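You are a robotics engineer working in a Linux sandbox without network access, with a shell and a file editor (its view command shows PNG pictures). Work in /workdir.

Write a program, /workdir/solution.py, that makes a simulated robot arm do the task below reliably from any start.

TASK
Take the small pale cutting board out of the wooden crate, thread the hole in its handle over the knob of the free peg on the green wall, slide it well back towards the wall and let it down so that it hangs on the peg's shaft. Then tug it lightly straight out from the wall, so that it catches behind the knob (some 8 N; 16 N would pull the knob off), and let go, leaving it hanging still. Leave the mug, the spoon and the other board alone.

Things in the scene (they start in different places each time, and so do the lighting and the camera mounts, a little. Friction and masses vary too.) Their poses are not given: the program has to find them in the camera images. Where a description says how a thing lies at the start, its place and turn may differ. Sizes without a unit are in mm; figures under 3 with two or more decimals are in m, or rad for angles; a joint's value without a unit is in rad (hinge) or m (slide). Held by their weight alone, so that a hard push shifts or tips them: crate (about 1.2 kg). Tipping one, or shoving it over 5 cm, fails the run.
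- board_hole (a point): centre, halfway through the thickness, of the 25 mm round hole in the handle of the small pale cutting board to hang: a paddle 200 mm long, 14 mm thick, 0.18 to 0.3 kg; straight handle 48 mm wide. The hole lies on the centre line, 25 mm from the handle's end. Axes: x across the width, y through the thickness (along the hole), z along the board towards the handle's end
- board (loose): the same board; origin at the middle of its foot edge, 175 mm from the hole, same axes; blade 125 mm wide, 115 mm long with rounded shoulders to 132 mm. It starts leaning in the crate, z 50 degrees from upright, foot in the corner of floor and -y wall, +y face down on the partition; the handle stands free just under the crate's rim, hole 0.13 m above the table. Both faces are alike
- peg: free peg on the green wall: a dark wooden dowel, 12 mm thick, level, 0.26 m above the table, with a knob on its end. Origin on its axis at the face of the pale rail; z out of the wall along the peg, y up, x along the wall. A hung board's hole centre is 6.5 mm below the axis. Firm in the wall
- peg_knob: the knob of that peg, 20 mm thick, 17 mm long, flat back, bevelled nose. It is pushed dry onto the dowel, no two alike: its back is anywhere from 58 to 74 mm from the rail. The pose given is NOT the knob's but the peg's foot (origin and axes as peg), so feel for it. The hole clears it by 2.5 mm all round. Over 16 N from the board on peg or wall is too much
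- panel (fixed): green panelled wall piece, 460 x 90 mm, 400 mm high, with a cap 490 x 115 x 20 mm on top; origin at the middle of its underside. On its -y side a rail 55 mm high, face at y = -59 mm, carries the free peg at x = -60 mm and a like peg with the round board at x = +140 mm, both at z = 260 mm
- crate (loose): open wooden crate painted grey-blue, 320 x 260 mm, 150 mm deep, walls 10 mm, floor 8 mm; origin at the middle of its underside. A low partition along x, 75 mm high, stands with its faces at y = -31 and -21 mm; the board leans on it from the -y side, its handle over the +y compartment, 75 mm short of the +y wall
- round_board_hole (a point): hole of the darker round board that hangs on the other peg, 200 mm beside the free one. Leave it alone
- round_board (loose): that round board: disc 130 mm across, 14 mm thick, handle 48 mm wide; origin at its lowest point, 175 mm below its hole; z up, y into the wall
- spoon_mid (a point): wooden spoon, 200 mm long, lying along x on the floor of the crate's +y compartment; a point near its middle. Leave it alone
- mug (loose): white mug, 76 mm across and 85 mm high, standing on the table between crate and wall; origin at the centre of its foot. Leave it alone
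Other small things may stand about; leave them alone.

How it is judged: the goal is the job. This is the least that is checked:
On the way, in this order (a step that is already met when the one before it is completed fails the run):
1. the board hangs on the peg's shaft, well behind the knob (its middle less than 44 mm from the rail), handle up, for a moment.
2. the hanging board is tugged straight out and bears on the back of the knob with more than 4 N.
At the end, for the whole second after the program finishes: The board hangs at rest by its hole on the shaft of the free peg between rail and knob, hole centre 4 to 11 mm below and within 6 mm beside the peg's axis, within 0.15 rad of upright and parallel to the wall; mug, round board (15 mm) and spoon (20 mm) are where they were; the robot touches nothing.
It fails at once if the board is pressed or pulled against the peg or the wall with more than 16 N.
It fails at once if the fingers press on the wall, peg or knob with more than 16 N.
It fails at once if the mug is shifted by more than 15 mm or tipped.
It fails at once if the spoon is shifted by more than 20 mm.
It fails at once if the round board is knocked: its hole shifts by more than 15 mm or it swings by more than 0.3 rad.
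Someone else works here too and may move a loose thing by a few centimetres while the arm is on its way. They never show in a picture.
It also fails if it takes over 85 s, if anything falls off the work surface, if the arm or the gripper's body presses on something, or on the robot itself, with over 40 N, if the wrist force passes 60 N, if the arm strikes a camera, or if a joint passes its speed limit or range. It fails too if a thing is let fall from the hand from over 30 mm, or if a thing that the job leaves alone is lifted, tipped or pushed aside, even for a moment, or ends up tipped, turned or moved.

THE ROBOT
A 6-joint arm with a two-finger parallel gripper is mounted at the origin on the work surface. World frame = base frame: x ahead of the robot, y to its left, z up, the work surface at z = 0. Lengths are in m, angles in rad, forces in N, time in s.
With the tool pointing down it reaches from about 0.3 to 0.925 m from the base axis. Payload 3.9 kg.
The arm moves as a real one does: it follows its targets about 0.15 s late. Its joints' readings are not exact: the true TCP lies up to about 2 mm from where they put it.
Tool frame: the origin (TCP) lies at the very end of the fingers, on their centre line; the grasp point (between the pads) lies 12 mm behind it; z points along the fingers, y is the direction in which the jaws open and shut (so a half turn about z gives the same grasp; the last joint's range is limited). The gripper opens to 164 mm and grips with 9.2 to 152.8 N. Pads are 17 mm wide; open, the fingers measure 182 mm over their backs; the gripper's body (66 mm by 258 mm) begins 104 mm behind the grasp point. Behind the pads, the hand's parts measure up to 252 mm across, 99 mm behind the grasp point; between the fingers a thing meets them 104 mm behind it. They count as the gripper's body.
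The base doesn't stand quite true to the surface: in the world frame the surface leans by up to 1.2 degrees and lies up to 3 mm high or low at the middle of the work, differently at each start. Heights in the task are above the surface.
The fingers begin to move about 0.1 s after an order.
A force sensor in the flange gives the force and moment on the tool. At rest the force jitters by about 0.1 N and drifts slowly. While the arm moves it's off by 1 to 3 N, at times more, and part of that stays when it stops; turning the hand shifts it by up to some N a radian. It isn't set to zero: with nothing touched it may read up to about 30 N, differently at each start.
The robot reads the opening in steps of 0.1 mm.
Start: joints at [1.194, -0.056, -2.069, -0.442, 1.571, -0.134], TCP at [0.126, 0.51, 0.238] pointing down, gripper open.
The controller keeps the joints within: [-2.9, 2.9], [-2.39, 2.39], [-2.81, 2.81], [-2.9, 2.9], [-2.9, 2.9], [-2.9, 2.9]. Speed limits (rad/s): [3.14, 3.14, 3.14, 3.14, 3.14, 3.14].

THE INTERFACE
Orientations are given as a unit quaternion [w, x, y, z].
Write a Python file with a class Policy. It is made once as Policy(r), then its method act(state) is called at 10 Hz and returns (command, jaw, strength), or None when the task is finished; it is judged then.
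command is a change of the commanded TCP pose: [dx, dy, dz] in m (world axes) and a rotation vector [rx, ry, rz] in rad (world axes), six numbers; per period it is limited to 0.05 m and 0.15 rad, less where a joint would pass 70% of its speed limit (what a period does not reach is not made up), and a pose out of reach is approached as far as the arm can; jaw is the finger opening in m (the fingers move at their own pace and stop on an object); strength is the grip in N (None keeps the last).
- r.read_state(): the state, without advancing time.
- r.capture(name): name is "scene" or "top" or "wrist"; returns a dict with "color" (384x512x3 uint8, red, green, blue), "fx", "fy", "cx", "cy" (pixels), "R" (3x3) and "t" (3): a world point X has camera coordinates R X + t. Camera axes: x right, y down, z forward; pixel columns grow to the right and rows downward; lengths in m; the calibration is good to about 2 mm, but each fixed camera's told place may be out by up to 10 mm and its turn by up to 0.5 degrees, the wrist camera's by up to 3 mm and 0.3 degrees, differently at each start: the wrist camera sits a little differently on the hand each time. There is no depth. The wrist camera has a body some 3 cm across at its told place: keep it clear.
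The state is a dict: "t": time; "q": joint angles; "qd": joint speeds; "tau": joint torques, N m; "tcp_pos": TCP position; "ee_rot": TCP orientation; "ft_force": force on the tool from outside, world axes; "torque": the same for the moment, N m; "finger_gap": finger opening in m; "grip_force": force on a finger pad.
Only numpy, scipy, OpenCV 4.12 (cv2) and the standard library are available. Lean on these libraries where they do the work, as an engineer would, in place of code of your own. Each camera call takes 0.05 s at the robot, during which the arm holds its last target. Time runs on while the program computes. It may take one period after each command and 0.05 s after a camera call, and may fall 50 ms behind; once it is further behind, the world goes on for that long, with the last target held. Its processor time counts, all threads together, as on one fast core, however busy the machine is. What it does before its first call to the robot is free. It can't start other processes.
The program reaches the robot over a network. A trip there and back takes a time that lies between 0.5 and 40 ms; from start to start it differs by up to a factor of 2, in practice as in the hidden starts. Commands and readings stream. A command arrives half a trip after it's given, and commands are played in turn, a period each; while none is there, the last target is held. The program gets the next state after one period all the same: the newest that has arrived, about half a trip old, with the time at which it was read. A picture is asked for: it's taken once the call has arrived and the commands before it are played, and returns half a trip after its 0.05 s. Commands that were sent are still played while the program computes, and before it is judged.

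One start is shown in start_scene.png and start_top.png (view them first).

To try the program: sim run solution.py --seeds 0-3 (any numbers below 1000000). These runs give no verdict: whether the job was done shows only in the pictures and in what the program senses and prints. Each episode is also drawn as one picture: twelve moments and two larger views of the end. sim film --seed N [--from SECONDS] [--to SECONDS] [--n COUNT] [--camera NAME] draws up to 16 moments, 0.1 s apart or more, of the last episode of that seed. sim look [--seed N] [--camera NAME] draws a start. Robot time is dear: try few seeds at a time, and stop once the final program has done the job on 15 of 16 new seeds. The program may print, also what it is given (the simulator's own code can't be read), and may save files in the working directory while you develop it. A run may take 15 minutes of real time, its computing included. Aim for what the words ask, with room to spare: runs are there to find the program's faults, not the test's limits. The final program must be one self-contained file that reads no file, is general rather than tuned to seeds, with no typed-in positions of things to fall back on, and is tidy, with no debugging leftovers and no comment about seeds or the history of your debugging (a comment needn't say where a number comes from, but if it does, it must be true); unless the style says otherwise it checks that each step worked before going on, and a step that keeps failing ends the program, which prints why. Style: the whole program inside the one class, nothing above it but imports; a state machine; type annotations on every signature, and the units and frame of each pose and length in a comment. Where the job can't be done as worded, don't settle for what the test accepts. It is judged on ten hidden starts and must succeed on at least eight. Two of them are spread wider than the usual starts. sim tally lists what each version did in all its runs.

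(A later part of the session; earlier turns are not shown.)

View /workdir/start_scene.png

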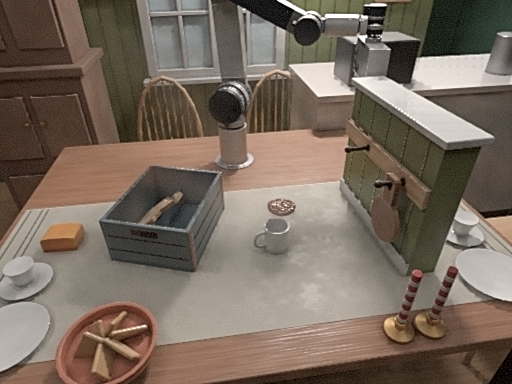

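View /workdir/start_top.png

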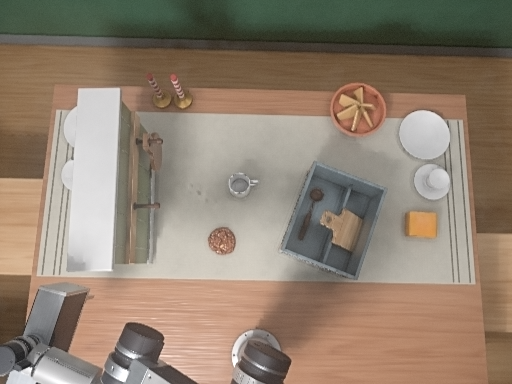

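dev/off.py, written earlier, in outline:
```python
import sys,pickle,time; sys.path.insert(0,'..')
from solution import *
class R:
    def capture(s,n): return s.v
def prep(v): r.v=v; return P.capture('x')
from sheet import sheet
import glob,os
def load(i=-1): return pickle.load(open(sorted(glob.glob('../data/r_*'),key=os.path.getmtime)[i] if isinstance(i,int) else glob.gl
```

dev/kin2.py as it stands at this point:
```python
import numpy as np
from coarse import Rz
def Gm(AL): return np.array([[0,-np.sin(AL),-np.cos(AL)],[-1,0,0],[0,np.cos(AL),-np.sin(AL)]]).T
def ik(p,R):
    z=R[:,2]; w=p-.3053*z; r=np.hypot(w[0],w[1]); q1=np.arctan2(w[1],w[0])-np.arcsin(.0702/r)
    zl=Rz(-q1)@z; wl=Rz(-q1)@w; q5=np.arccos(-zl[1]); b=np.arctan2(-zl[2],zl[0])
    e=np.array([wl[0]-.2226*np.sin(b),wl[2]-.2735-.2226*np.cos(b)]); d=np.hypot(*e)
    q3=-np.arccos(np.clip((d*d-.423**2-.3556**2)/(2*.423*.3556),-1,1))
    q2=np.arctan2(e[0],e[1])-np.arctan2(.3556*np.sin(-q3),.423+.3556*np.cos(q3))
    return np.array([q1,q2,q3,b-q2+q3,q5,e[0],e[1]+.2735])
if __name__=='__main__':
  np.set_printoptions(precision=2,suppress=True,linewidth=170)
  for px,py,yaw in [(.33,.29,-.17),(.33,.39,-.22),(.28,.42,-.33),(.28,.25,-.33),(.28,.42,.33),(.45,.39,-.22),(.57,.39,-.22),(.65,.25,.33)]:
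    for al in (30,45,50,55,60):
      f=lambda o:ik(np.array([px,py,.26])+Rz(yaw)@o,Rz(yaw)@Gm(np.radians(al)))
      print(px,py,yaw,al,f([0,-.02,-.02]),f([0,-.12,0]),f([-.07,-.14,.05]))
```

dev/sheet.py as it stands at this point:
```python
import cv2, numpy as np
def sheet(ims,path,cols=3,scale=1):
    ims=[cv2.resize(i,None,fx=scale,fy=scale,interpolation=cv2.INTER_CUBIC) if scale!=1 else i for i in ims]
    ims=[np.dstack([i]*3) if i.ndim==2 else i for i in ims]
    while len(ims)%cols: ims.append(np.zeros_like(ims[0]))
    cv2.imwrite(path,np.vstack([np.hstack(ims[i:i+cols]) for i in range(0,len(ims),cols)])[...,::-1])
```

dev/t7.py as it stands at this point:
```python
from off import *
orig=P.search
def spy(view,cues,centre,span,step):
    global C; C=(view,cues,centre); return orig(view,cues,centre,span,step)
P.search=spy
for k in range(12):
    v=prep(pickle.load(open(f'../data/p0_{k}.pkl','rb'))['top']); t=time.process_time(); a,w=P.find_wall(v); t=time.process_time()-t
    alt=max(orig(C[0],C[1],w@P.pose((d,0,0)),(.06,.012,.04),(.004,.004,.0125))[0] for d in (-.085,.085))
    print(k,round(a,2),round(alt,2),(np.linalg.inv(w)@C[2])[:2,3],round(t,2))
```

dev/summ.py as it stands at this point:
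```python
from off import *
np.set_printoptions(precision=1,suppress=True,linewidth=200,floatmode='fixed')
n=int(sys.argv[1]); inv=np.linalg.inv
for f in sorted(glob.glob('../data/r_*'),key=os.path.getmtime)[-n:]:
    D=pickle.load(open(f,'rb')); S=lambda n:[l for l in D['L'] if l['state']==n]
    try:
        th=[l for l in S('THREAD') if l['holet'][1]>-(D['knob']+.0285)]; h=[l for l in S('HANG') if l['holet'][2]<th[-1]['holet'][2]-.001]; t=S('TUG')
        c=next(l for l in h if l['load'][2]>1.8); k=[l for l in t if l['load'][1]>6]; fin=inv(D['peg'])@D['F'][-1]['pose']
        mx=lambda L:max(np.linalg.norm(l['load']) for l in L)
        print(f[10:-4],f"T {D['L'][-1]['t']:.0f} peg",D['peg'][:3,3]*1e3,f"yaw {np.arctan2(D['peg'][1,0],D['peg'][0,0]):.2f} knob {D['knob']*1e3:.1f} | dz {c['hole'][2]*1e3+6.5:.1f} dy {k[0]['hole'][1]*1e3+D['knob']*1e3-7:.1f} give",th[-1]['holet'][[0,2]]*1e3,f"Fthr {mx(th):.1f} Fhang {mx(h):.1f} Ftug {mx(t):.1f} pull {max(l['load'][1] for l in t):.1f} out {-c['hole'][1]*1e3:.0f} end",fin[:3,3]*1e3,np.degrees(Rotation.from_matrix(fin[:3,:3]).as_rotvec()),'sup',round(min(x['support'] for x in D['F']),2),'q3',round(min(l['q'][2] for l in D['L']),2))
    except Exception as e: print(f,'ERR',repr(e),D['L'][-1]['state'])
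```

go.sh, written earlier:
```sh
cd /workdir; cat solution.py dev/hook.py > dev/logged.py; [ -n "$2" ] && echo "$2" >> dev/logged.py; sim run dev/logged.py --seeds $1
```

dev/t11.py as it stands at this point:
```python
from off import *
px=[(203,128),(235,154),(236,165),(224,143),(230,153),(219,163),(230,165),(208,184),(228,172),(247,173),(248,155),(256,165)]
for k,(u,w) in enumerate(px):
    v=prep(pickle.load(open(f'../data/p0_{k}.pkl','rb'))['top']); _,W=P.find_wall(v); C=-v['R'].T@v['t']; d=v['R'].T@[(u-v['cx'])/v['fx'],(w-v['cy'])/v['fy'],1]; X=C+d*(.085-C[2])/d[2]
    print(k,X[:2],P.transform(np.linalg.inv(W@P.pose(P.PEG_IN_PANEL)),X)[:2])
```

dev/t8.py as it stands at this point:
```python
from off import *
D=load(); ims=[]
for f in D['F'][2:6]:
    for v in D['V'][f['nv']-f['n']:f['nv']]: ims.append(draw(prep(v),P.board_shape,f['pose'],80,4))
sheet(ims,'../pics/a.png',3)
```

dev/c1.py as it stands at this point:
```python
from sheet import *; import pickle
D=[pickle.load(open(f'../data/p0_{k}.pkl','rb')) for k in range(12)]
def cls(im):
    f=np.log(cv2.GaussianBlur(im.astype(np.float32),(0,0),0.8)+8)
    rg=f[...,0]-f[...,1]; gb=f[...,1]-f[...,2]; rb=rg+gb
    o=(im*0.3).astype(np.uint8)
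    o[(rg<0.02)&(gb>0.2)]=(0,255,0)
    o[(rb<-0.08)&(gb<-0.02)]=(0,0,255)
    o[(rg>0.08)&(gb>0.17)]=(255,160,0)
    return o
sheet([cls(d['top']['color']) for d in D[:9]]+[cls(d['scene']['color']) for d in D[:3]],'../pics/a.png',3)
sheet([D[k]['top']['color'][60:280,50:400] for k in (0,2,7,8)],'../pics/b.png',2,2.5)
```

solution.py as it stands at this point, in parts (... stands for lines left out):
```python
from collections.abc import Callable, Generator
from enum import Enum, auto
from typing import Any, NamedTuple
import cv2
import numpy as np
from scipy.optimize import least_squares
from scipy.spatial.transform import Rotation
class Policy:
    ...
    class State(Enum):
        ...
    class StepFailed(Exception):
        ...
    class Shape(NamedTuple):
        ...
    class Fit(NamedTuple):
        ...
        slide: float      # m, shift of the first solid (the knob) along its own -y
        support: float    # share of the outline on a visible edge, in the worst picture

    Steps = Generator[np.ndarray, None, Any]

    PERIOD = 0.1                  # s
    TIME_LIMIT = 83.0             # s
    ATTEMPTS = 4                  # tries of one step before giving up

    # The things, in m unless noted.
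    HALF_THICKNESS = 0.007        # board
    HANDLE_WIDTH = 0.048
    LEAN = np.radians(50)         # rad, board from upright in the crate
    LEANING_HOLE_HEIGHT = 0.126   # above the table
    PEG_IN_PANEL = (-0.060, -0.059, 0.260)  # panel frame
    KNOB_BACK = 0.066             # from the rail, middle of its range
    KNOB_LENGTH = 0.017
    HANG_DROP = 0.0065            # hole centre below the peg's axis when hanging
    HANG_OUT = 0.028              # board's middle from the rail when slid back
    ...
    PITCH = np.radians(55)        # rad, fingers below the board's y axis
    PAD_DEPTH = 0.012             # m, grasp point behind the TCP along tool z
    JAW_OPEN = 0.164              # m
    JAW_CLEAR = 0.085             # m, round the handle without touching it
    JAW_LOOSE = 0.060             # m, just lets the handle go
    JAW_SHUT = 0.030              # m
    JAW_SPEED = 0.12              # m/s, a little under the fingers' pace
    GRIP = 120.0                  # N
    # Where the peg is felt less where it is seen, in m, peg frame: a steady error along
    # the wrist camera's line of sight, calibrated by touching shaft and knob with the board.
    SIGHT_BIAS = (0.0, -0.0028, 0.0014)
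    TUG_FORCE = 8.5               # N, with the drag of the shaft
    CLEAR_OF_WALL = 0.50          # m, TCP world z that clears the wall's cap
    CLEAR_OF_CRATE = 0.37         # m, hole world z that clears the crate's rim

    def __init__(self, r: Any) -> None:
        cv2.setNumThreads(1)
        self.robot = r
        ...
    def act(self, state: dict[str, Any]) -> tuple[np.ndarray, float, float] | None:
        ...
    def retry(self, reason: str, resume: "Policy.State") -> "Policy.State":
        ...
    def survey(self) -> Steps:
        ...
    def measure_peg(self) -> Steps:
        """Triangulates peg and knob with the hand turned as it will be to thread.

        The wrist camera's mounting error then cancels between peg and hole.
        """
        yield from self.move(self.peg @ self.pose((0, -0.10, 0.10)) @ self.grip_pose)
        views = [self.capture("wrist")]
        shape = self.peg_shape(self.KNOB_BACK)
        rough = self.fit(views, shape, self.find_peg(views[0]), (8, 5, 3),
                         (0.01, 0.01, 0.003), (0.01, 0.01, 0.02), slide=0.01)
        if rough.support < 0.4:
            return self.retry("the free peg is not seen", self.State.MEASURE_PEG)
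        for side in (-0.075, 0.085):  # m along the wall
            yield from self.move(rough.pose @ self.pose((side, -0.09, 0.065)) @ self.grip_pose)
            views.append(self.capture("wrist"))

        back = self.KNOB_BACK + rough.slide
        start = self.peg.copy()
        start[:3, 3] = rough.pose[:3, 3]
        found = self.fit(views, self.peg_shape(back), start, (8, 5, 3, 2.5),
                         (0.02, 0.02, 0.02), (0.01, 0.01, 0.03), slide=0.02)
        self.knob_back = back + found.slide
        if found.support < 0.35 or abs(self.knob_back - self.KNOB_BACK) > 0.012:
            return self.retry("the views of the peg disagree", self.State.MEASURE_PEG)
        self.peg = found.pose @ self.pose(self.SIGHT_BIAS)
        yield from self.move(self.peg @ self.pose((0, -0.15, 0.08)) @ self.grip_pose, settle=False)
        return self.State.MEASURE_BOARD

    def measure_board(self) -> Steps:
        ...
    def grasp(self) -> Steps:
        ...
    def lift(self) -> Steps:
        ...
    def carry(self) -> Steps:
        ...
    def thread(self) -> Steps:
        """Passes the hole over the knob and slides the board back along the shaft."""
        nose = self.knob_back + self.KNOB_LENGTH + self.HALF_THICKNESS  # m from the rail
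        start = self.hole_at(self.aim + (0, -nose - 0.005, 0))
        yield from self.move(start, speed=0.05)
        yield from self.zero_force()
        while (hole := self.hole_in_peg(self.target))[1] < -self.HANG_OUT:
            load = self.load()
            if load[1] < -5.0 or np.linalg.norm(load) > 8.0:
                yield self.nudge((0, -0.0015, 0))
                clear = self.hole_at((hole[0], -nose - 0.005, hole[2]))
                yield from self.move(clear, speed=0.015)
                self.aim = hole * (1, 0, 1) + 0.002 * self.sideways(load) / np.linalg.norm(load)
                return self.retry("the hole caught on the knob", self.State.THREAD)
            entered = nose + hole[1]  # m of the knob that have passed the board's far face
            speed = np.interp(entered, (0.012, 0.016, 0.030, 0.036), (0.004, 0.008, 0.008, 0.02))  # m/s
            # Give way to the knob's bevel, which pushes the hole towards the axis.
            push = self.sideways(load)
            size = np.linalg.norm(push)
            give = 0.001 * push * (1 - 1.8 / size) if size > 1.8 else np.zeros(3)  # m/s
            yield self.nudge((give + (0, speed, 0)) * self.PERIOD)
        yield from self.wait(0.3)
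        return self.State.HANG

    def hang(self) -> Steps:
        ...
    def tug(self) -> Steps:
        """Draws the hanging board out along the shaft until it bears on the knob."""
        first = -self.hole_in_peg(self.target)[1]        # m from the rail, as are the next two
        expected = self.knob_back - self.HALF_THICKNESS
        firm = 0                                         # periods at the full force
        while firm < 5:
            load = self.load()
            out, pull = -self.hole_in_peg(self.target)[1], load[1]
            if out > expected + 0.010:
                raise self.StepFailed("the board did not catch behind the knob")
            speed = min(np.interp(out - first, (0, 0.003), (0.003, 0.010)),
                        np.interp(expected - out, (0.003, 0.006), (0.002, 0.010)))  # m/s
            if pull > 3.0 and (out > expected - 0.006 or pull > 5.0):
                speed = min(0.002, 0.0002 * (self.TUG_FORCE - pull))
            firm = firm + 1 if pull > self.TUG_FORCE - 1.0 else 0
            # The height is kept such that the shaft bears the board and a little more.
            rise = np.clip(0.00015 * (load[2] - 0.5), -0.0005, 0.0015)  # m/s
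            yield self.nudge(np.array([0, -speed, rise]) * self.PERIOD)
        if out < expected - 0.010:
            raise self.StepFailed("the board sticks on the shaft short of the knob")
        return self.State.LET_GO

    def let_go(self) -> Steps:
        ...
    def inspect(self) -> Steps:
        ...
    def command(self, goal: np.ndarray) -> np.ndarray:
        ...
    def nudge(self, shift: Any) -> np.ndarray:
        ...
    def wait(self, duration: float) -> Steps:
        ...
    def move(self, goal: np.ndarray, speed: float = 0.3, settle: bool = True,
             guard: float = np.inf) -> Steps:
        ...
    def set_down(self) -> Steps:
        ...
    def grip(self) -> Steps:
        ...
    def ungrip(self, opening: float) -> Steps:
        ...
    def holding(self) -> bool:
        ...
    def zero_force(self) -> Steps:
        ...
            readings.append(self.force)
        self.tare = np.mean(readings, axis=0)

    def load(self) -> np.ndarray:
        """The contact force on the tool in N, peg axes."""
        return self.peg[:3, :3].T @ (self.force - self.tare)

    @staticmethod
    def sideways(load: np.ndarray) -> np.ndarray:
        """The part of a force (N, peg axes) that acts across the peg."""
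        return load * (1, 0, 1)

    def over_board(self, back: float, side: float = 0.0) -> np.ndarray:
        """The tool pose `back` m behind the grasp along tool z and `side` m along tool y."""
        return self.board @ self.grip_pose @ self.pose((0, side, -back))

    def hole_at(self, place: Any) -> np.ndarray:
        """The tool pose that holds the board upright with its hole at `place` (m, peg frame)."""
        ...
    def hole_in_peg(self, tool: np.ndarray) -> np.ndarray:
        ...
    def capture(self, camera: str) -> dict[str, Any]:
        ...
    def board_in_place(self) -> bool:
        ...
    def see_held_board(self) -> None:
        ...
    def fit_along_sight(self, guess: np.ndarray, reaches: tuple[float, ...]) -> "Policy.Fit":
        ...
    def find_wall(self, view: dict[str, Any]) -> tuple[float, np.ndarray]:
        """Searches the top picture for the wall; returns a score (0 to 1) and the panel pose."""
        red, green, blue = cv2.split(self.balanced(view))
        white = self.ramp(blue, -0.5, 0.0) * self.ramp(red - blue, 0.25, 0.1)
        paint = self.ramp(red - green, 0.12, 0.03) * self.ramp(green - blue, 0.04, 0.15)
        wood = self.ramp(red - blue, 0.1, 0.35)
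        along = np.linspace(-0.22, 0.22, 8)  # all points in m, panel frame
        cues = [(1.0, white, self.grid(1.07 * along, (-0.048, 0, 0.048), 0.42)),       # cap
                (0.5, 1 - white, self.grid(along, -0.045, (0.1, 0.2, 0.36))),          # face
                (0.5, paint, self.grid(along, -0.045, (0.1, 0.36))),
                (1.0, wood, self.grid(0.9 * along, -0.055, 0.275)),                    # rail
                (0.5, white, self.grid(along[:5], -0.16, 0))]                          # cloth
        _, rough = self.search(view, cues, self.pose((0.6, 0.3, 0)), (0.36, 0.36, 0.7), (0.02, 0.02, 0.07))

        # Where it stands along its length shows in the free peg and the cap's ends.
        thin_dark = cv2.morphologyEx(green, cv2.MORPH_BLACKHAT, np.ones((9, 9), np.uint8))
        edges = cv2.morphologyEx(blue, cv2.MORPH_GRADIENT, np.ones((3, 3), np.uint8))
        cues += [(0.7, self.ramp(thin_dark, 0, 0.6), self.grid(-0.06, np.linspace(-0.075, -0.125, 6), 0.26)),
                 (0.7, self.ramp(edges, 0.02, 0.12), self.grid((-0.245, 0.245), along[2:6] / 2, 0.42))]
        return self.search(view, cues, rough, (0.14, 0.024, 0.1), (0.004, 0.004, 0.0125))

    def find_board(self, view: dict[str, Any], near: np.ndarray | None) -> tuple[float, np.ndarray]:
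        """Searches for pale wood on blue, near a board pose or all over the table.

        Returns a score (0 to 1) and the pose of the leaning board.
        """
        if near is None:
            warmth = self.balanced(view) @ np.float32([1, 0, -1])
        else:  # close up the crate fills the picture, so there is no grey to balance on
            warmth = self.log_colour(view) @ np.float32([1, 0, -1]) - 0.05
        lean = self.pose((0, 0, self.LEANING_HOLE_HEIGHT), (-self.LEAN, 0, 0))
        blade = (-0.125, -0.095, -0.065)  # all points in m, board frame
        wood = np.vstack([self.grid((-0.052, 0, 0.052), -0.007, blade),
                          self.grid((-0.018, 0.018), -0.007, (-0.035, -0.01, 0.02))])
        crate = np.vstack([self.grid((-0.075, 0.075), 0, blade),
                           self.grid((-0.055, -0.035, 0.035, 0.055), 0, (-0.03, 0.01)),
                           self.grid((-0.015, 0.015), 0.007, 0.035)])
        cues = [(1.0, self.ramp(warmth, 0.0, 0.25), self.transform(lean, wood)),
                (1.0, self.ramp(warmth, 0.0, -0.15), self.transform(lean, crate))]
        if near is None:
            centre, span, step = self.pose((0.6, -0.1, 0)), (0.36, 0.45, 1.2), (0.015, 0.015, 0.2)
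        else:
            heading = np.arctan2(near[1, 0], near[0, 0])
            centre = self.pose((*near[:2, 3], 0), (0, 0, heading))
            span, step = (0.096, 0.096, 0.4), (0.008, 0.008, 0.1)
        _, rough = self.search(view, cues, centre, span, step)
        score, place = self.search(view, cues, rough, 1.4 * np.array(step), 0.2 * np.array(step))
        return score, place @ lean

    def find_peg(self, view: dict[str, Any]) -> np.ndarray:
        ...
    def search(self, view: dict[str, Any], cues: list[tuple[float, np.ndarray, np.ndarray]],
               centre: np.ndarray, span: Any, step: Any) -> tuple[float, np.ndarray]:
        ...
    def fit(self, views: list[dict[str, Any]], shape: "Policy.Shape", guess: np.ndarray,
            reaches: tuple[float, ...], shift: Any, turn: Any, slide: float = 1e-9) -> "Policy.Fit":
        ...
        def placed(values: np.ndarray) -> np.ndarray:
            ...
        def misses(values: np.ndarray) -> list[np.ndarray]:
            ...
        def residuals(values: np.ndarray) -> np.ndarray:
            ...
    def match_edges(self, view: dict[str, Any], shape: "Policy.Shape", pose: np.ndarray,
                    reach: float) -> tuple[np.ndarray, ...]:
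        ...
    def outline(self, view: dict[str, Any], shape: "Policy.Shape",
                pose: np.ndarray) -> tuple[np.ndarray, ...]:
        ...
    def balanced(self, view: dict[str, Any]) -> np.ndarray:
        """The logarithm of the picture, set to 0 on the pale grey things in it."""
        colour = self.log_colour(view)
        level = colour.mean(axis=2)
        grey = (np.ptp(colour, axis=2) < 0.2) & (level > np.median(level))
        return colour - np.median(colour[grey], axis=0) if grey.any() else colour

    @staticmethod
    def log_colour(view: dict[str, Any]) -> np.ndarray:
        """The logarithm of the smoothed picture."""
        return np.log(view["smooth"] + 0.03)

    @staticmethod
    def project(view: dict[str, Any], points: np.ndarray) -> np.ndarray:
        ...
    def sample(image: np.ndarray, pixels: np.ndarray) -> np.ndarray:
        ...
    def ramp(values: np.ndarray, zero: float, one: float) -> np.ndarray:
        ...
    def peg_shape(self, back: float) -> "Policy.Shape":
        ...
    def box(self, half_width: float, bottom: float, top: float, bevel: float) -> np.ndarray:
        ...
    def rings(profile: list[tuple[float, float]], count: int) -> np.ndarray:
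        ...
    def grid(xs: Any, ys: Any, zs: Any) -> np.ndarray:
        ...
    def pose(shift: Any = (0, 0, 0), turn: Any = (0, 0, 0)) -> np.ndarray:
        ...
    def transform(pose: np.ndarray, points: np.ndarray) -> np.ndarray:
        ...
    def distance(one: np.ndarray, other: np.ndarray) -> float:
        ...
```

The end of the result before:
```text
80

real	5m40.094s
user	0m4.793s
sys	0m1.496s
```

```bash
cd /workdir/dev; cat > t12.py <<'E'
from off import *
from kin2 import ik
T=[pickle.load(open(f'../data/p0_{k}.pkl','rb'))['top'] for k in range(12)]
from scipy.spatial.transform import Rotation
Rm=Rotation.from_matrix([t['R'] for t in T]).mean().as_matrix(); C=np.mean([-t['R'].T@t['t'] for t in T],0)
ims=[];rows=[]
for s in range(100,180):
    im=cv2.imread(f'../data/looks/{s}.png')[...,::-1].copy(); v=prep(dict(T[0],color=im,R=Rm,t=-Rm@C))
    a,W=P.find_wall(v); b,H=P.find_board(v,None); pg=W@P.pose(P.PEG_IN_PANEL)
    q=lambda M:ik(M[:3,3],M[:3,:3])[2]
    rows.append([s,a,b,*pg[:2,3],np.arctan2(W[1,0],W[0,0]),*H[:2,3],np.arctan2(H[1,0],H[0,0]),q(pg@P.pose((0,-.028,0))@P.grip_pose),q(H@P.grip_pose),im.mean()])
    f=lambda M,X:P.project(v,P.transform(M,np.array(X))).round().astype(np.int32)
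    cv2.polylines(im,[f(W,[[-.245,-.0575,.42],[.245,-.0575,.42],[.245,.0575,.42],[-.245,.0575,.42]])],True,(255,0,0),2)
    cv2.polylines(im,[f(W,[[-.06,-.059,.26],[-.06,-.14,.26]])],True,(0,255,0))
    cv2.polylines(im,[f(H,np.array([[-.0625,0,0],[-.0625,0,.125],[-.024,0,.132],[-.024,0,.2],[.024,0,.2],[.024,0,.132],[.0625,0,.125],[.0625,0,0]])-[0,0,.175])],True,(255,0,0))
    cv2.putText(im,str(s),(330,320),0,.8,(255,255,0),2); ims.append(im[40:340,30:410])
A=np.array(rows); print(A.min(0));print(A.max(0))
for c in (1,2,3,5,9,10,11): print(c,A[np.argsort(A[:,c])[:4]][:,[0,c]].ravel())
for c in (3,4,5,6,8,11): print(-c,A[np.argsort(-A[:,c])[:3]][:,[0,c]].ravel())
sheet(ims[:40],'../pics/a.png',8,.66); sheet(ims[40:],'../pics/b.png',8,.66)
E
python3 t12.py
```

View /workdir/pics/a.png

View /workdir/pics/b.png

```text
[100.      0.458   0.745   0.335   0.226  -0.775   0.388  -0.316  -0.48   -2.58   -2.621 107.013]
[179.      0.939   0.968   0.955   0.56    0.203   0.635  -0.033   0.48   -0.655  -1.858 132.648]
1 [177.      0.458 160.      0.591 116.      0.642 144.      0.644]
2 [138.      0.745 100.      0.753 151.      0.765 173.      0.767]
3 [171.      0.335 111.      0.349 179.      0.351 116.      0.363]
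5 [177.     -0.775 100.     -0.235 165.     -0.197 104.     -0.185]
9 [171.     -2.58  102.     -2.564 175.     -2.555 159.     -2.51 ]
10 [109.     -2.621 133.     -2.582 115.     -2.549 123.     -2.54 ]
11 [132.    107.013 169.    107.973 131.    108.722 161.    110.984]
-3 [177.      0.955 160.      0.682 138.      0.572]
-4 [177.      0.56  133.      0.422 165.      0.418]
-5 [170.      0.203 126.      0.198 116.      0.198]
-6 [152.      0.635 151.      0.632 112.      0.622]
-8 [133.     0.48 173.     0.48 169.     0.44]
-11 [175.    132.648 108.    129.804 139.    128.744]
```

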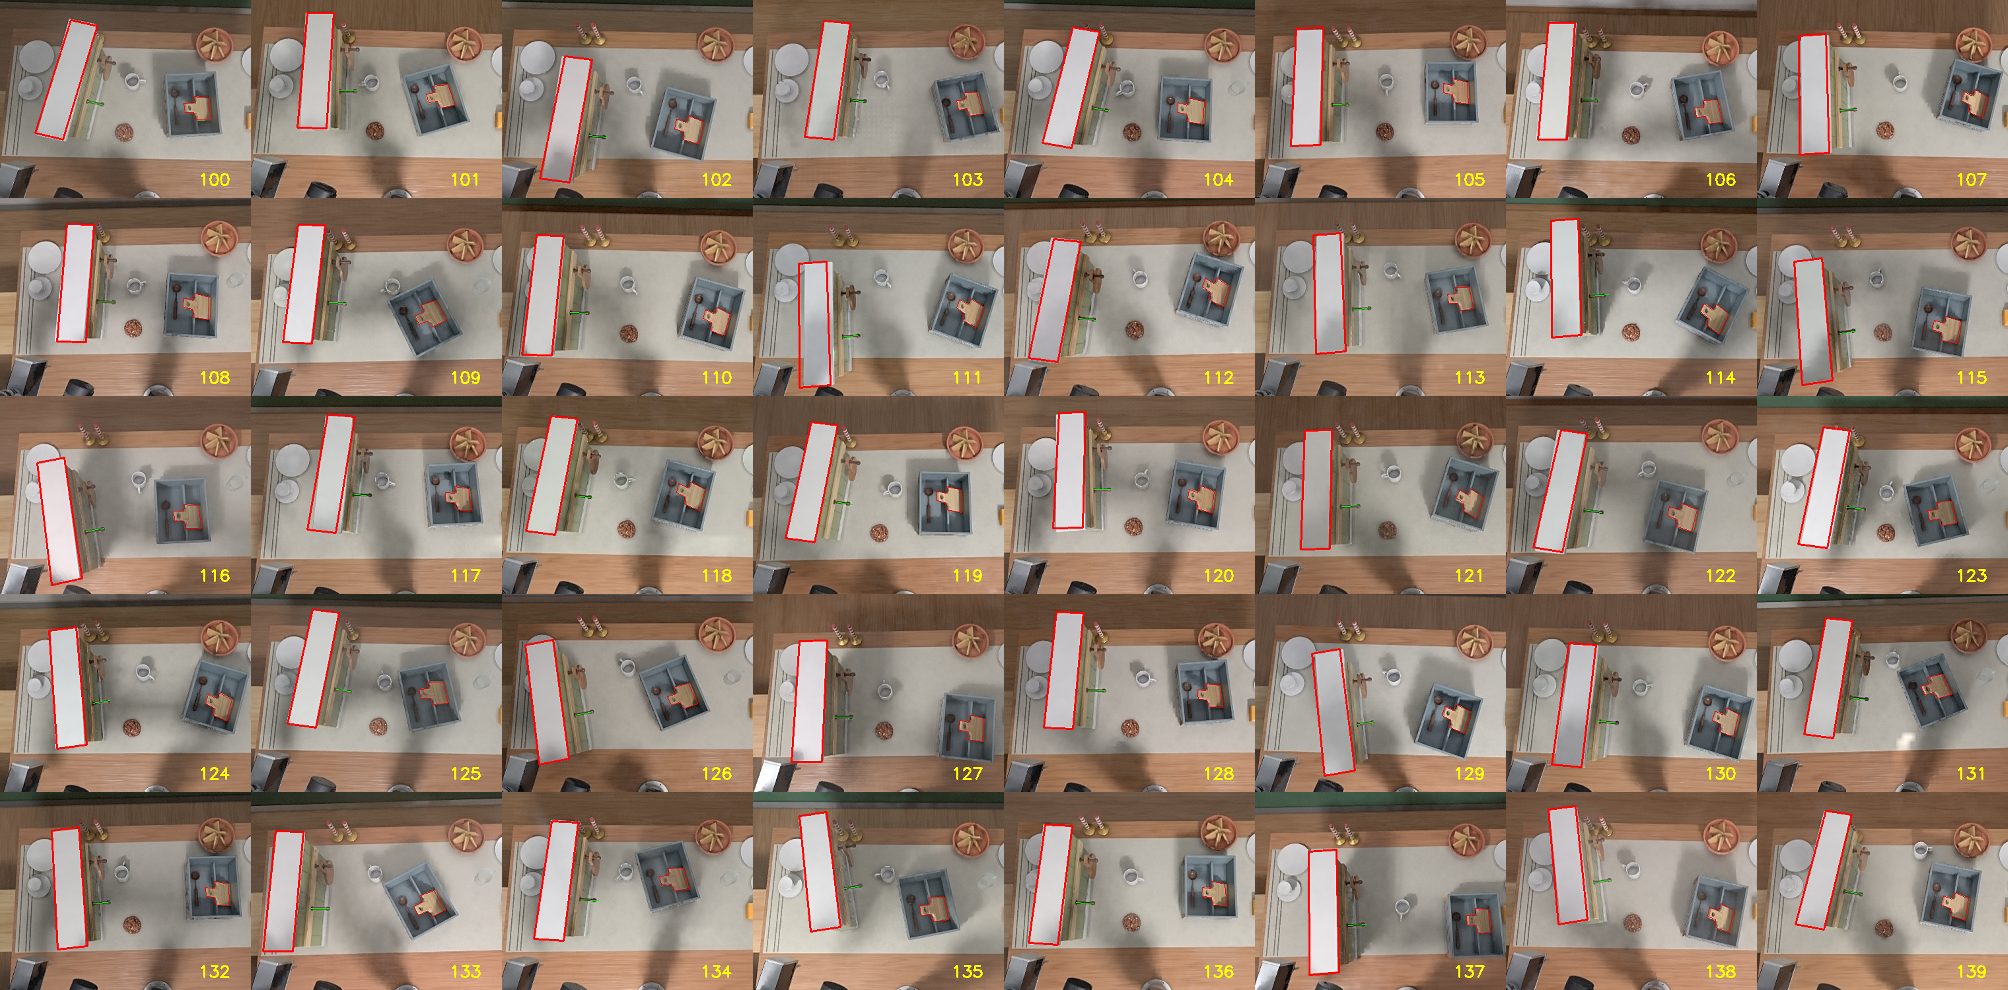

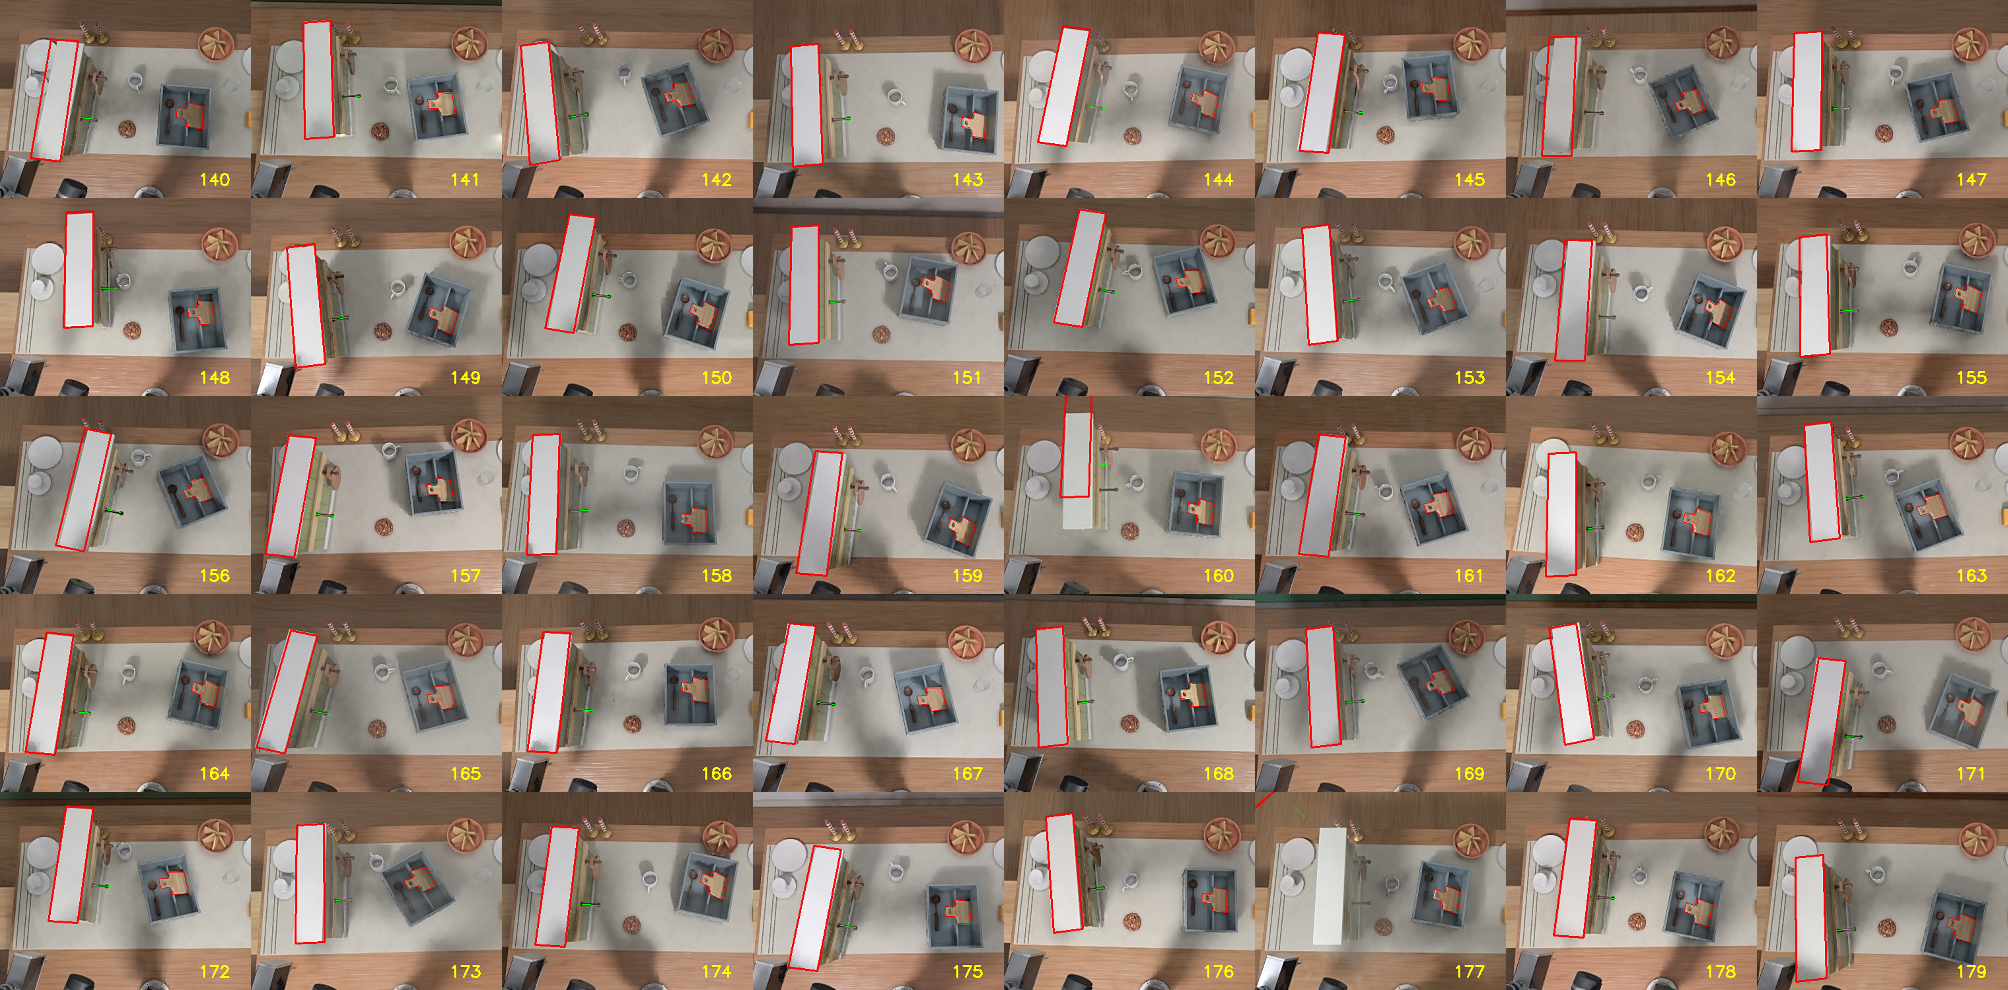

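```bash
cd /workdir/dev; for s in 160 177 148; do f=$(sim look --seed $s --camera scene | awk '{print $2}'); mv $f ../data/looks/s$s.png; done; python3 -c "
from sheet import *
sheet([cv2.imread(f'../data/looks/{s}.png')[40:300,50:330,::-1] for s in (160,177,148)]+[cv2.imread(f'../data/looks/s{s}.png')[40:300,232:,::-1] for s in (160,177,148)],'../pics/a.png',3,2.3)"
```

View /workdir/pics/a.png

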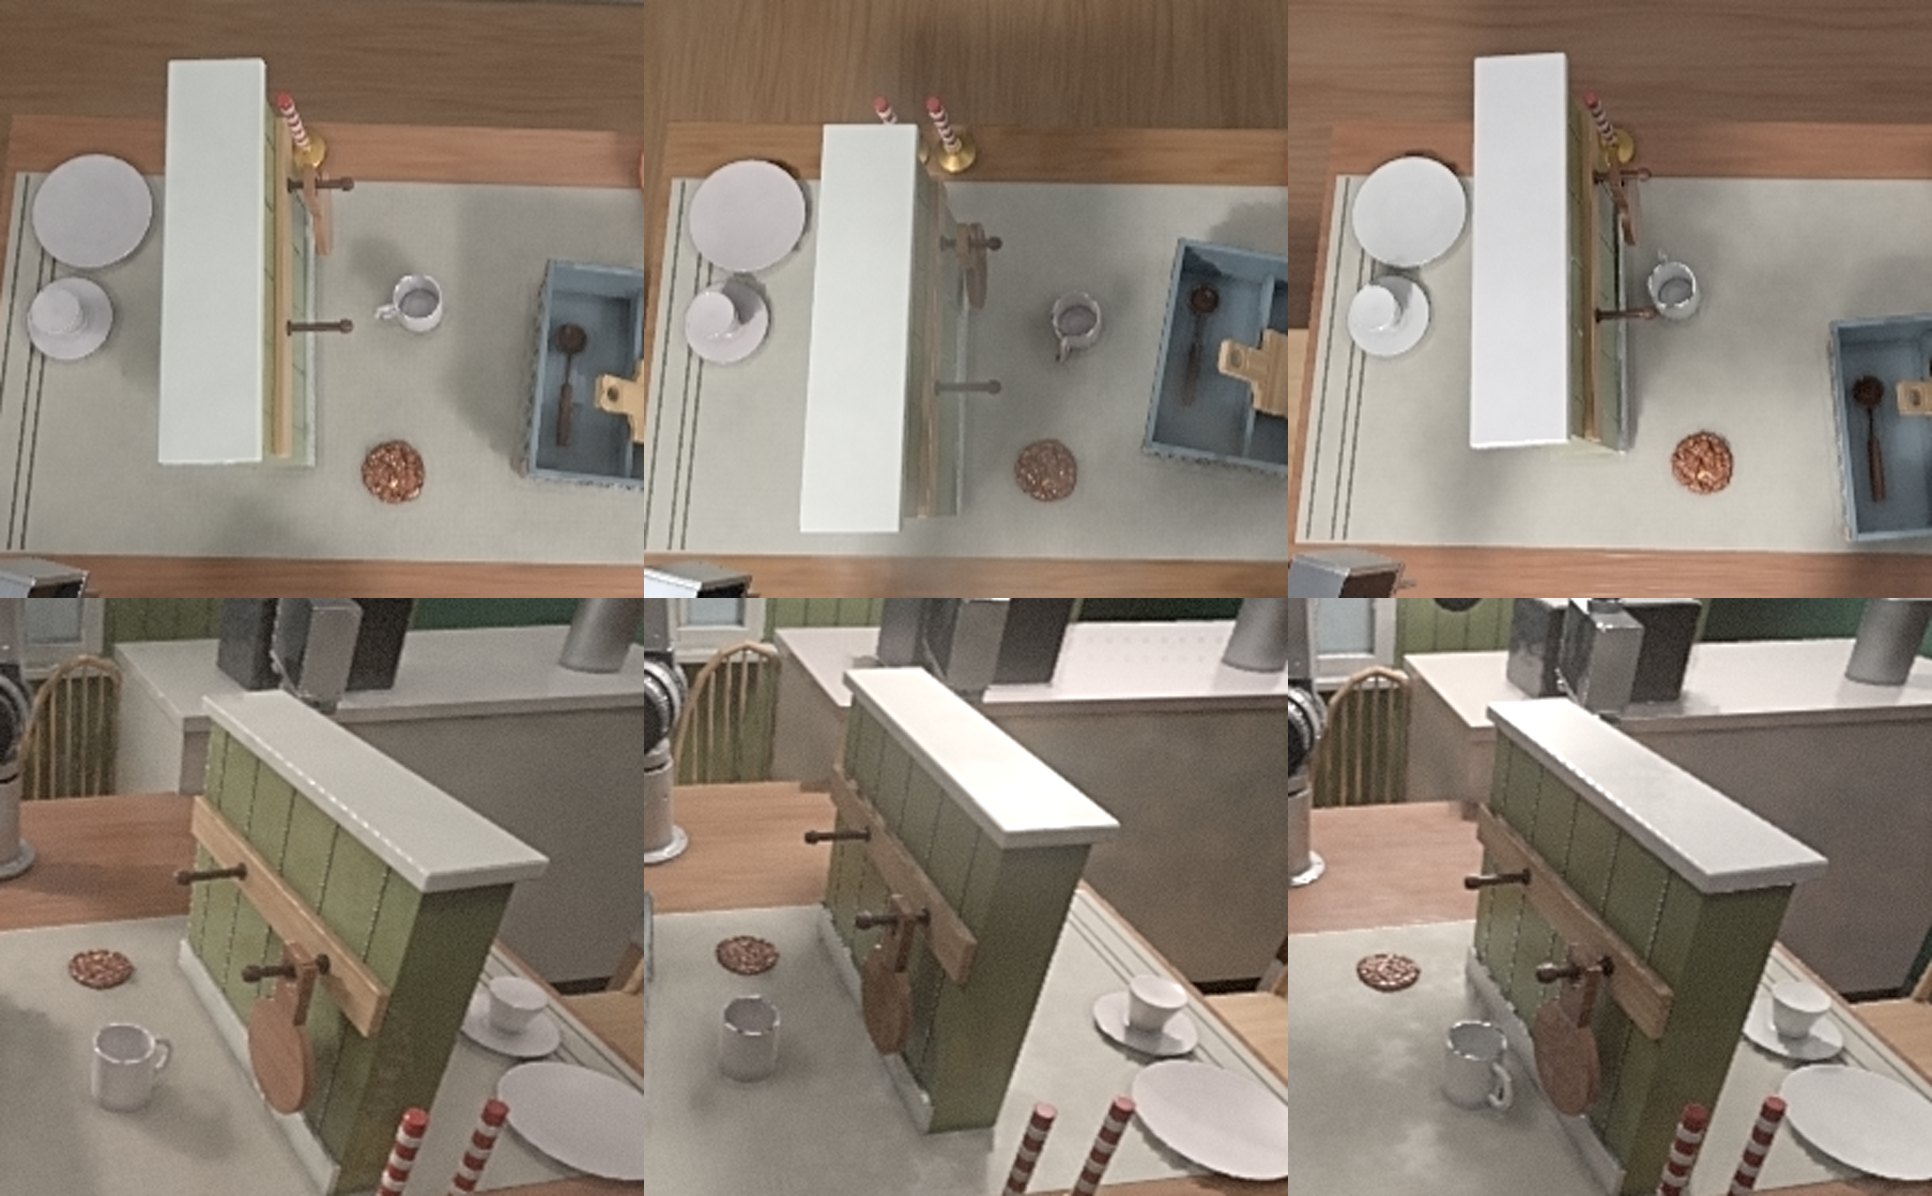

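```bash
cd /workdir; python3 - <<'E'
s=open('solution.py').read()
a=s.index('        red, green, blue = cv2.split(self.balanced(view))'); b=s.index('    def find_board')
s=s[:a]+'''        red, green, blue = cv2.split(self.balanced(view))
        white = self.ramp(blue, -0.5, 0.0) * self.ramp(red - blue, 0.25, 0.1)
        thin_dark = cv2.morphologyEx(green, cv2.MORPH_BLACKHAT, np.ones((9, 9), np.uint8))
        along = np.linspace(-0.22, 0.22, 8)  # all points in m, panel frame
        across = np.linspace(-0.04, 0.04, 4)
        place = self.pose((0.6, 0.3, 0))
        # Glare can take the wall's colour away, so the cap's outline counts for most.
        for blur, span, step in ((7, (0.3, 0.3, 0.6), (0.015, 0.015, 0.06)),
                                 (3, (0.12, 0.024, 0.08), (0.004, 0.004, 0.0125))):
            edges = self.ramp(cv2.morphologyEx(blue, cv2.MORPH_GRADIENT, np.ones((blur, blur), np.uint8)), 0.03, 0.15)
            pegs = cv2.dilate(self.ramp(thin_dark, 0.1, 0.5), np.ones((blur - 2, blur - 2), np.uint8))
            cues = [(1.0, white * (1 - edges), self.grid(along, (-0.03, 0.03), 0.42)),        # cap
                    (0.7, edges, self.grid(along, (-0.0575, 0.0575), 0.42)),                  # its sides
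                    (0.7, edges, self.grid((-0.245, 0.245), across, 0.42)),                   # its ends
                    (0.7, 1 - white, self.grid(along, -0.045, (0.15, 0.36))),                 # face
                    (0.5, self.ramp(red - blue, 0.05, 0.3), self.grid(0.9 * along, -0.055, 0.275)),  # rail
                    (0.7, pegs, self.grid(-0.06, np.linspace(-0.08, -0.125, 5), 0.26))]       # free peg
            score, place = self.search(view, cues, place, span, step)
        return score, place

'''+s[b:]
open('solution.py','w').write(s)
E
cd dev; python3 t7.py; python3 t12.py
```

View /workdir/pics/b.png

```text
0 0.99 0.67 [-0.004  0.004] 0.4
1 0.94 0.65 [0.004 0.008] 0.4
2 0.9 0.66 [-0.004 -0.   ] 0.41
3 0.96 0.7 [-0.004  0.004] 0.4
4 0.97 0.67 [-0.004  0.004] 0.4
5 0.97 0.7 [ 0.008 -0.008] 0.4
6 0.96 0.69 [-0.  0.] 0.39
7 0.96 0.7 [ 0.004 -0.   ] 0.39
8 0.94 0.65 [0.    0.004] 0.39
9 0.9 0.7 [0.004 0.   ] 0.42
10 0.96 0.64 [0.004 0.008] 0.39
11 0.95 0.68 [0.004 0.   ] 0.38
[100.      0.702   0.745   0.336   0.212  -0.208   0.388  -0.316  -0.48   -2.569  -2.621 107.013]
[179.      0.985   0.968   0.573   0.424   0.2     0.635  -0.033   0.48   -1.897  -1.858 132.648]
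1 [177.      0.702 173.      0.744 158.      0.774 100.      0.782]
2 [138.      0.745 100.      0.753 151.      0.765 173.      0.767]
3 [171.      0.336 111.      0.349 179.      0.351 116.      0.363]
5 [100.     -0.208 156.     -0.198 165.     -0.198 139.     -0.173]
9 [175.     -2.569 171.     -2.565 102.     -2.542 159.     -2.519]
10 [109.     -2.621 133.     -2.582 115.     -2.549 123.     -2.54 ]
11 [132.    107.013 169.    107.973 131.    108.722 161.    110.984]
-3 [148.      0.573 138.      0.572 101.      0.571]
-4 [165.      0.424 133.      0.423 167.      0.405]
-5 [126.      0.2   116.      0.2   170.      0.187]
-6 [152.      0.635 151.      0.632 112.      0.622]
-8 [133.     0.48 173.     0.48 169.     0.44]
-11 [175.    132.648 108.    129.804 139.    128.744]
```

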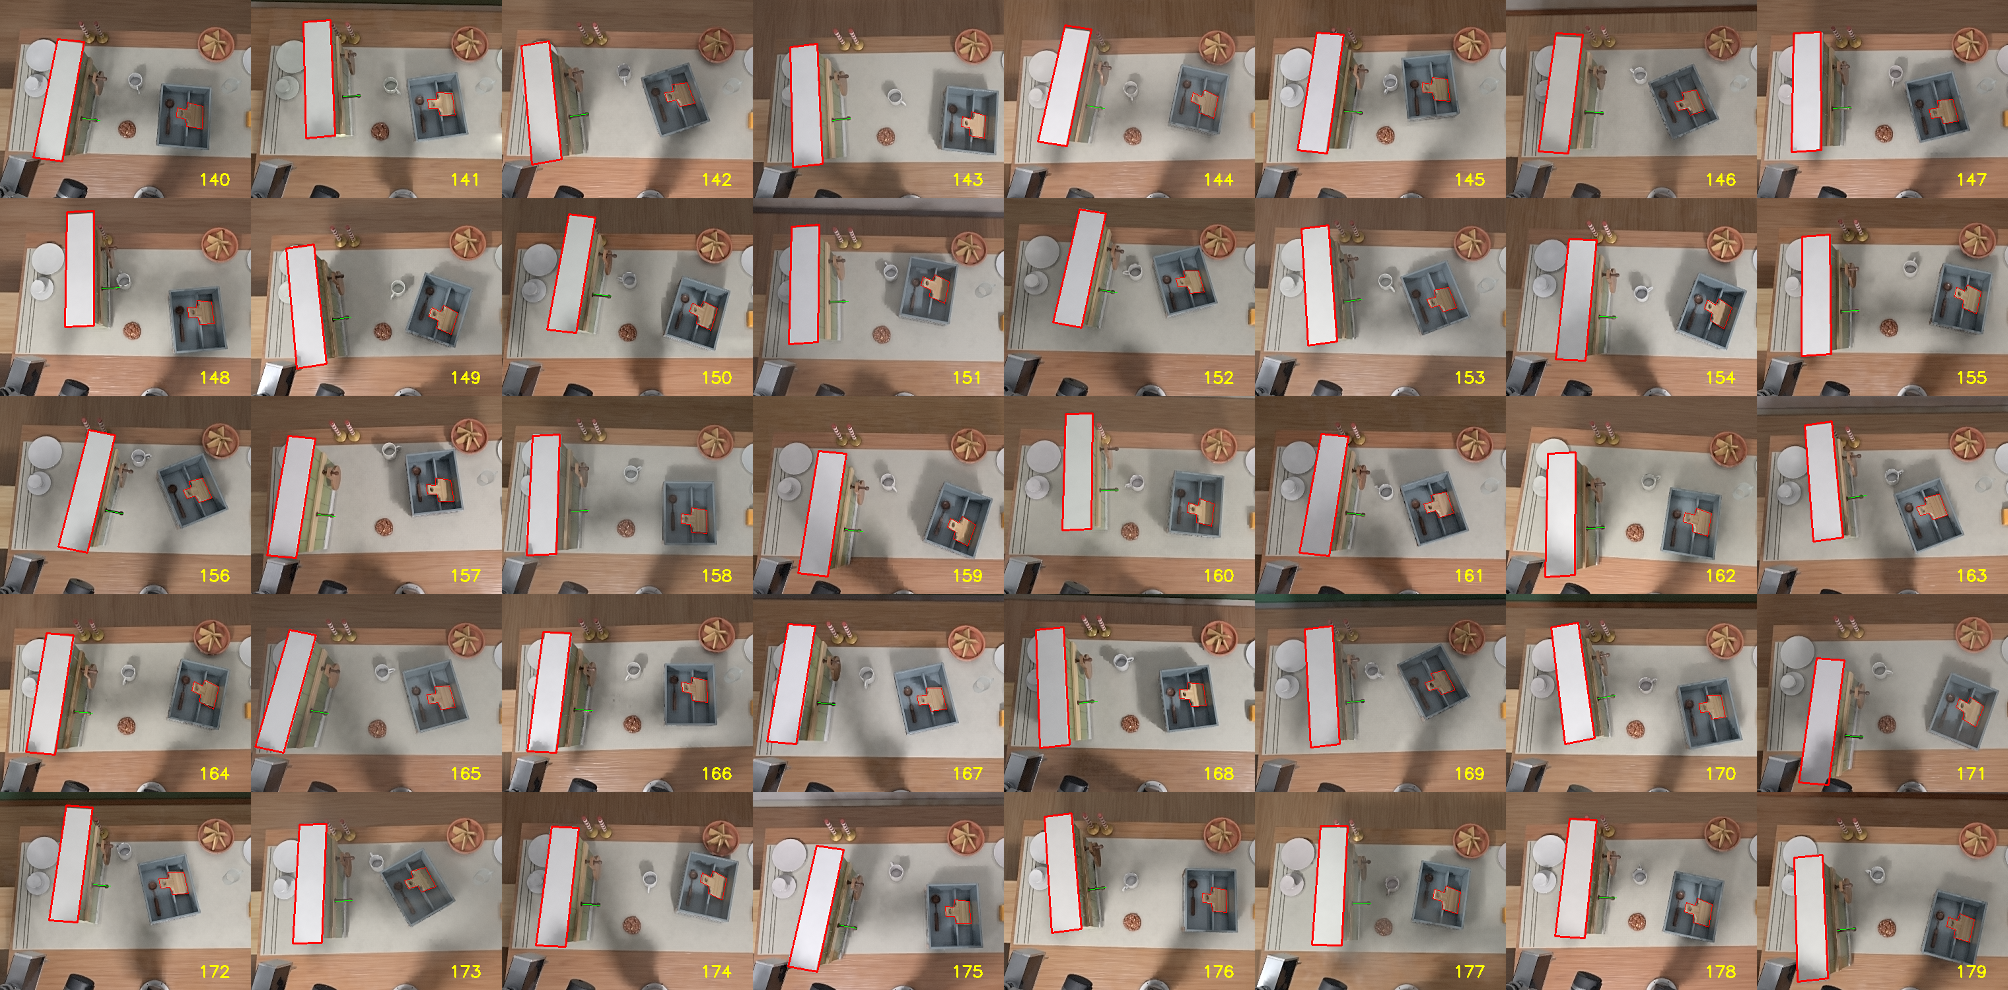

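```bash
cd /workdir; python3 - <<'E'
s=open('solution.py').read()
s=s.replace('''                self.aim = hole * (1, 0, 1) + 0.002 * self.sideways(load) / np.linalg.norm(load)
''','''                if size > 2.5:
                    self.aim = hole * (1, 0, 1) + 0.002 * push / size
                else:  # a hit on the flat nose tells no direction
                    self.aim = np.array(self.AIM_SEARCH[self.failures[self.state] % len(self.AIM_SEARCH)])
''')
s=s.replace('''            load = self.load()
            if load[1] < -5.0''','''            load = self.load()
            push = load * (1, 0, 1)  # N, across the peg
            size = np.linalg.norm(push)
            if load[1] < -5.0''')
s=s.replace('''            push = self.sideways(load)
            size = np.linalg.norm(push)
''','')
a=s.index('    @staticmethod\n    def sideways'); b=s.index('    def over_board')
s=s[:a]+s[b:]
s=s.replace("ATTEMPTS = 4 ","ATTEMPTS = 5 ")
s=s.replace("    TUG_FORCE =","    AIM_SEARCH = ((0, 0, 0.005), (0, 0, -0.005), (0.005, 0, 0), (-0.005, 0, 0))  # m, peg frame\n    TUG_FORCE =")
s=s.replace("        yield from self.move(self.peg @ self.pose((0, -0.10, 0.10)) @ self.grip_pose)\n","        aside = 0.012 * self.failures[self.state]  # m along the wall: a new view for each try\n        yield from self.move(self.peg @ self.pose((aside, -0.10, 0.10)) @ self.grip_pose)\n")
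s=s.replace("self.pose((side, -0.09, 0.065))","self.pose((side + aside / 2, -0.09, 0.065))")
open('solution.py','w').write(s)
E
cd dev; cat > t13.py <<'E'
from off import *
from scipy.spatial.transform import Rotation
T=[pickle.load(open(f'../data/p0_{k}.pkl','rb'))['top'] for k in range(12)]
Rm=Rotation.from_matrix([t['R'] for t in T]).mean().as_matrix(); C=np.mean([-t['R'].T@t['t'] for t in T],0); o=[]
for s in range(100,180):
    im=cv2.imread(f'../data/looks/{s}.png')[...,::-1].copy(); v=prep(dict(T[0],color=im,R=Rm,t=-Rm@C)); _,W=P.find_wall(v)
    c=cv2.HoughCircles(cv2.resize(im[112:205,185:275,1],None,fx=3,fy=3,interpolation=cv2.INTER_CUBIC),cv2.HOUGH_GRADIENT,1,100,param1=60,param2=10,minRadius=27,maxRadius=35)[0,0]/3+[185,112,0]
    d=Rm.T@[(c[0]-v['cx'])/v['fx'],(c[1]-v['cy'])/v['fy'],1]; X=C+d*(.085-C[2])/d[2]; m=P.transform(np.linalg.inv(W@P.pose(P.PEG_IN_PANEL)),X)
    o.append([s,m[0],m[1],np.hypot(max(0,abs(m[0])-.0625),max(0,-m[1]-.11))-.038])
o=np.array(o); print(o[np.argsort(o[:,3])[:10]])
E
python3 t13.py; for s in 148 177 171 109; do bash go.sh $s-$s "VERBOSE=False"; done; python3 summ.py 4
```

```text
seed 148: ran (53.55 s, 0.15 s of it while the program computed)
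  peaks (forces smoothed over 0.04 s; joint_speed as a share of its limit): {'wrist_N': 7.97, 'joint_speed': 0.3}
  printed:
    The board hangs still on the peg.
    /workdir/data/r_0.0065_23121.pkl knob 66.0 peg [0.57 0.25 0.27]
seed 148 drawn, picture: /workdir/pics/film_29_148.png
1 run
seed 177: ran (55.68 s, 0.27 s of it while the program computed)
  peaks (forces smoothed over 0.04 s; joint_speed as a share of its limit): {'wrist_N': 8.3, 'joint_speed': 0.3}
  printed:
    The board hangs still on the peg.
    /workdir/data/r_-0.0059_23217.pkl knob 67.8 peg [0.48 0.26 0.26]
seed 177 drawn, picture: /workdir/pics/film_30_177.png
1 run
seed 171: ran (55.49 s, 0.21 s of it while the program computed)
  peaks (forces smoothed over 0.04 s; joint_speed as a share of its limit): {'wrist_N': 7.9, 'joint_speed': 0.36}
  printed:
    The board hangs still on the peg.
    /workdir/data/r_0.0131_23315.pkl knob 61.3 peg [0.33 0.3  0.26]
seed 171 drawn, picture: /workdir/pics/film_31_171.png
1 run
seed 109: ran (56.23 s, 0.12 s of it while the program computed)
  peaks (forces smoothed over 0.04 s; joint_speed as a share of its limit): {'wrist_N': 8.59, 'joint_speed': 0.33}
  printed:
    The board hangs still on the peg.
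    /workdir/data/r_-0.0045_23413.pkl knob 67.2 peg [0.52 0.34 0.26]
seed 109 drawn, picture: /workdir/pics/film_32_109.png
1 run
0.0065_23121 T 52 peg [572.4 248.7 267.2] yaw 0.06 knob 66.0 | dz 0.0 dy 1.3 give [-0.0 -0.1] Fthr 1.3 Fhang 3.1 Ftug 8.4 pull 8.0 out 27 end [  0.4 -48.6  -6.7] [ 0.9  0.7 -0.2] sup 0.77 q3 -2.43
-0.0059_23217 T 54 peg [481.9 261.2 258.4] yaw 0.00 knob 67.8 | dz -0.7 dy 0.2 give [-0.0 -0.1] Fthr 1.9 Fhang 4.5 Ftug 8.9 pull 8.4 out 26 end [ -0.0 -51.1  -6.7] [-0.7 -0.2  0.1] sup 0.74 q3 -2.25
0.0131_23315 T 54 peg [327.8 295.9 256.2] yaw -0.11 knob 61.3 | dz -0.7 dy 0.3 give [-0.0 -0.0] Fthr 1.4 Fhang 3.7 Ftug 8.5 pull 8.2 out 28 end [ -0.2 -44.6  -6.1] [-0.7  0.2 -0.2] sup 0.64 q3 -2.64
-0.0045_23413 T 55 peg [522.9 344.1 258.9] yaw -0.08 knob 67.2 | dz -0.6 dy 0.2 give [-0.0 -0.1] Fthr 1.9 Fhang 4.1 Ftug 8.4 pull 8.1 out 28 end [  0.1 -50.9  -6.6] [-0.4 -0.2 -0.0] sup 0.64 q3 -2.58
Traceback (most recent call last):
  File "/workdir/dev/t13.py", line 7, in <module>
    c=cv2.HoughCircles(cv2.resize(im[112:205,185:275,1],None,fx=3,fy=3,interpolation=cv2.INTER_CUBIC),cv2.HOUGH_GRADIENT,1,100,param1=60,param2=10,minRadius=27,maxRadius=35)[0,0]/3+[185,112,0]
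      ~~~~~~~~~~~~~~~~~~~~~~~~~~~~~~~~~~~~~~~~~~~~~~~~~~~~~~~~~~~~~~~~~~~~~~~~~~~~~~~~~~~~~~~~~~~~~~~~~~~~~~~~~~~~~~~~~~~~~~~~~~~~~~~~~~~~~~~~~~~~~~~~~~~~~~~~~~~~~~~~~~~~~~~^^^^^
TypeError: 'NoneType' object is not subscriptable
```

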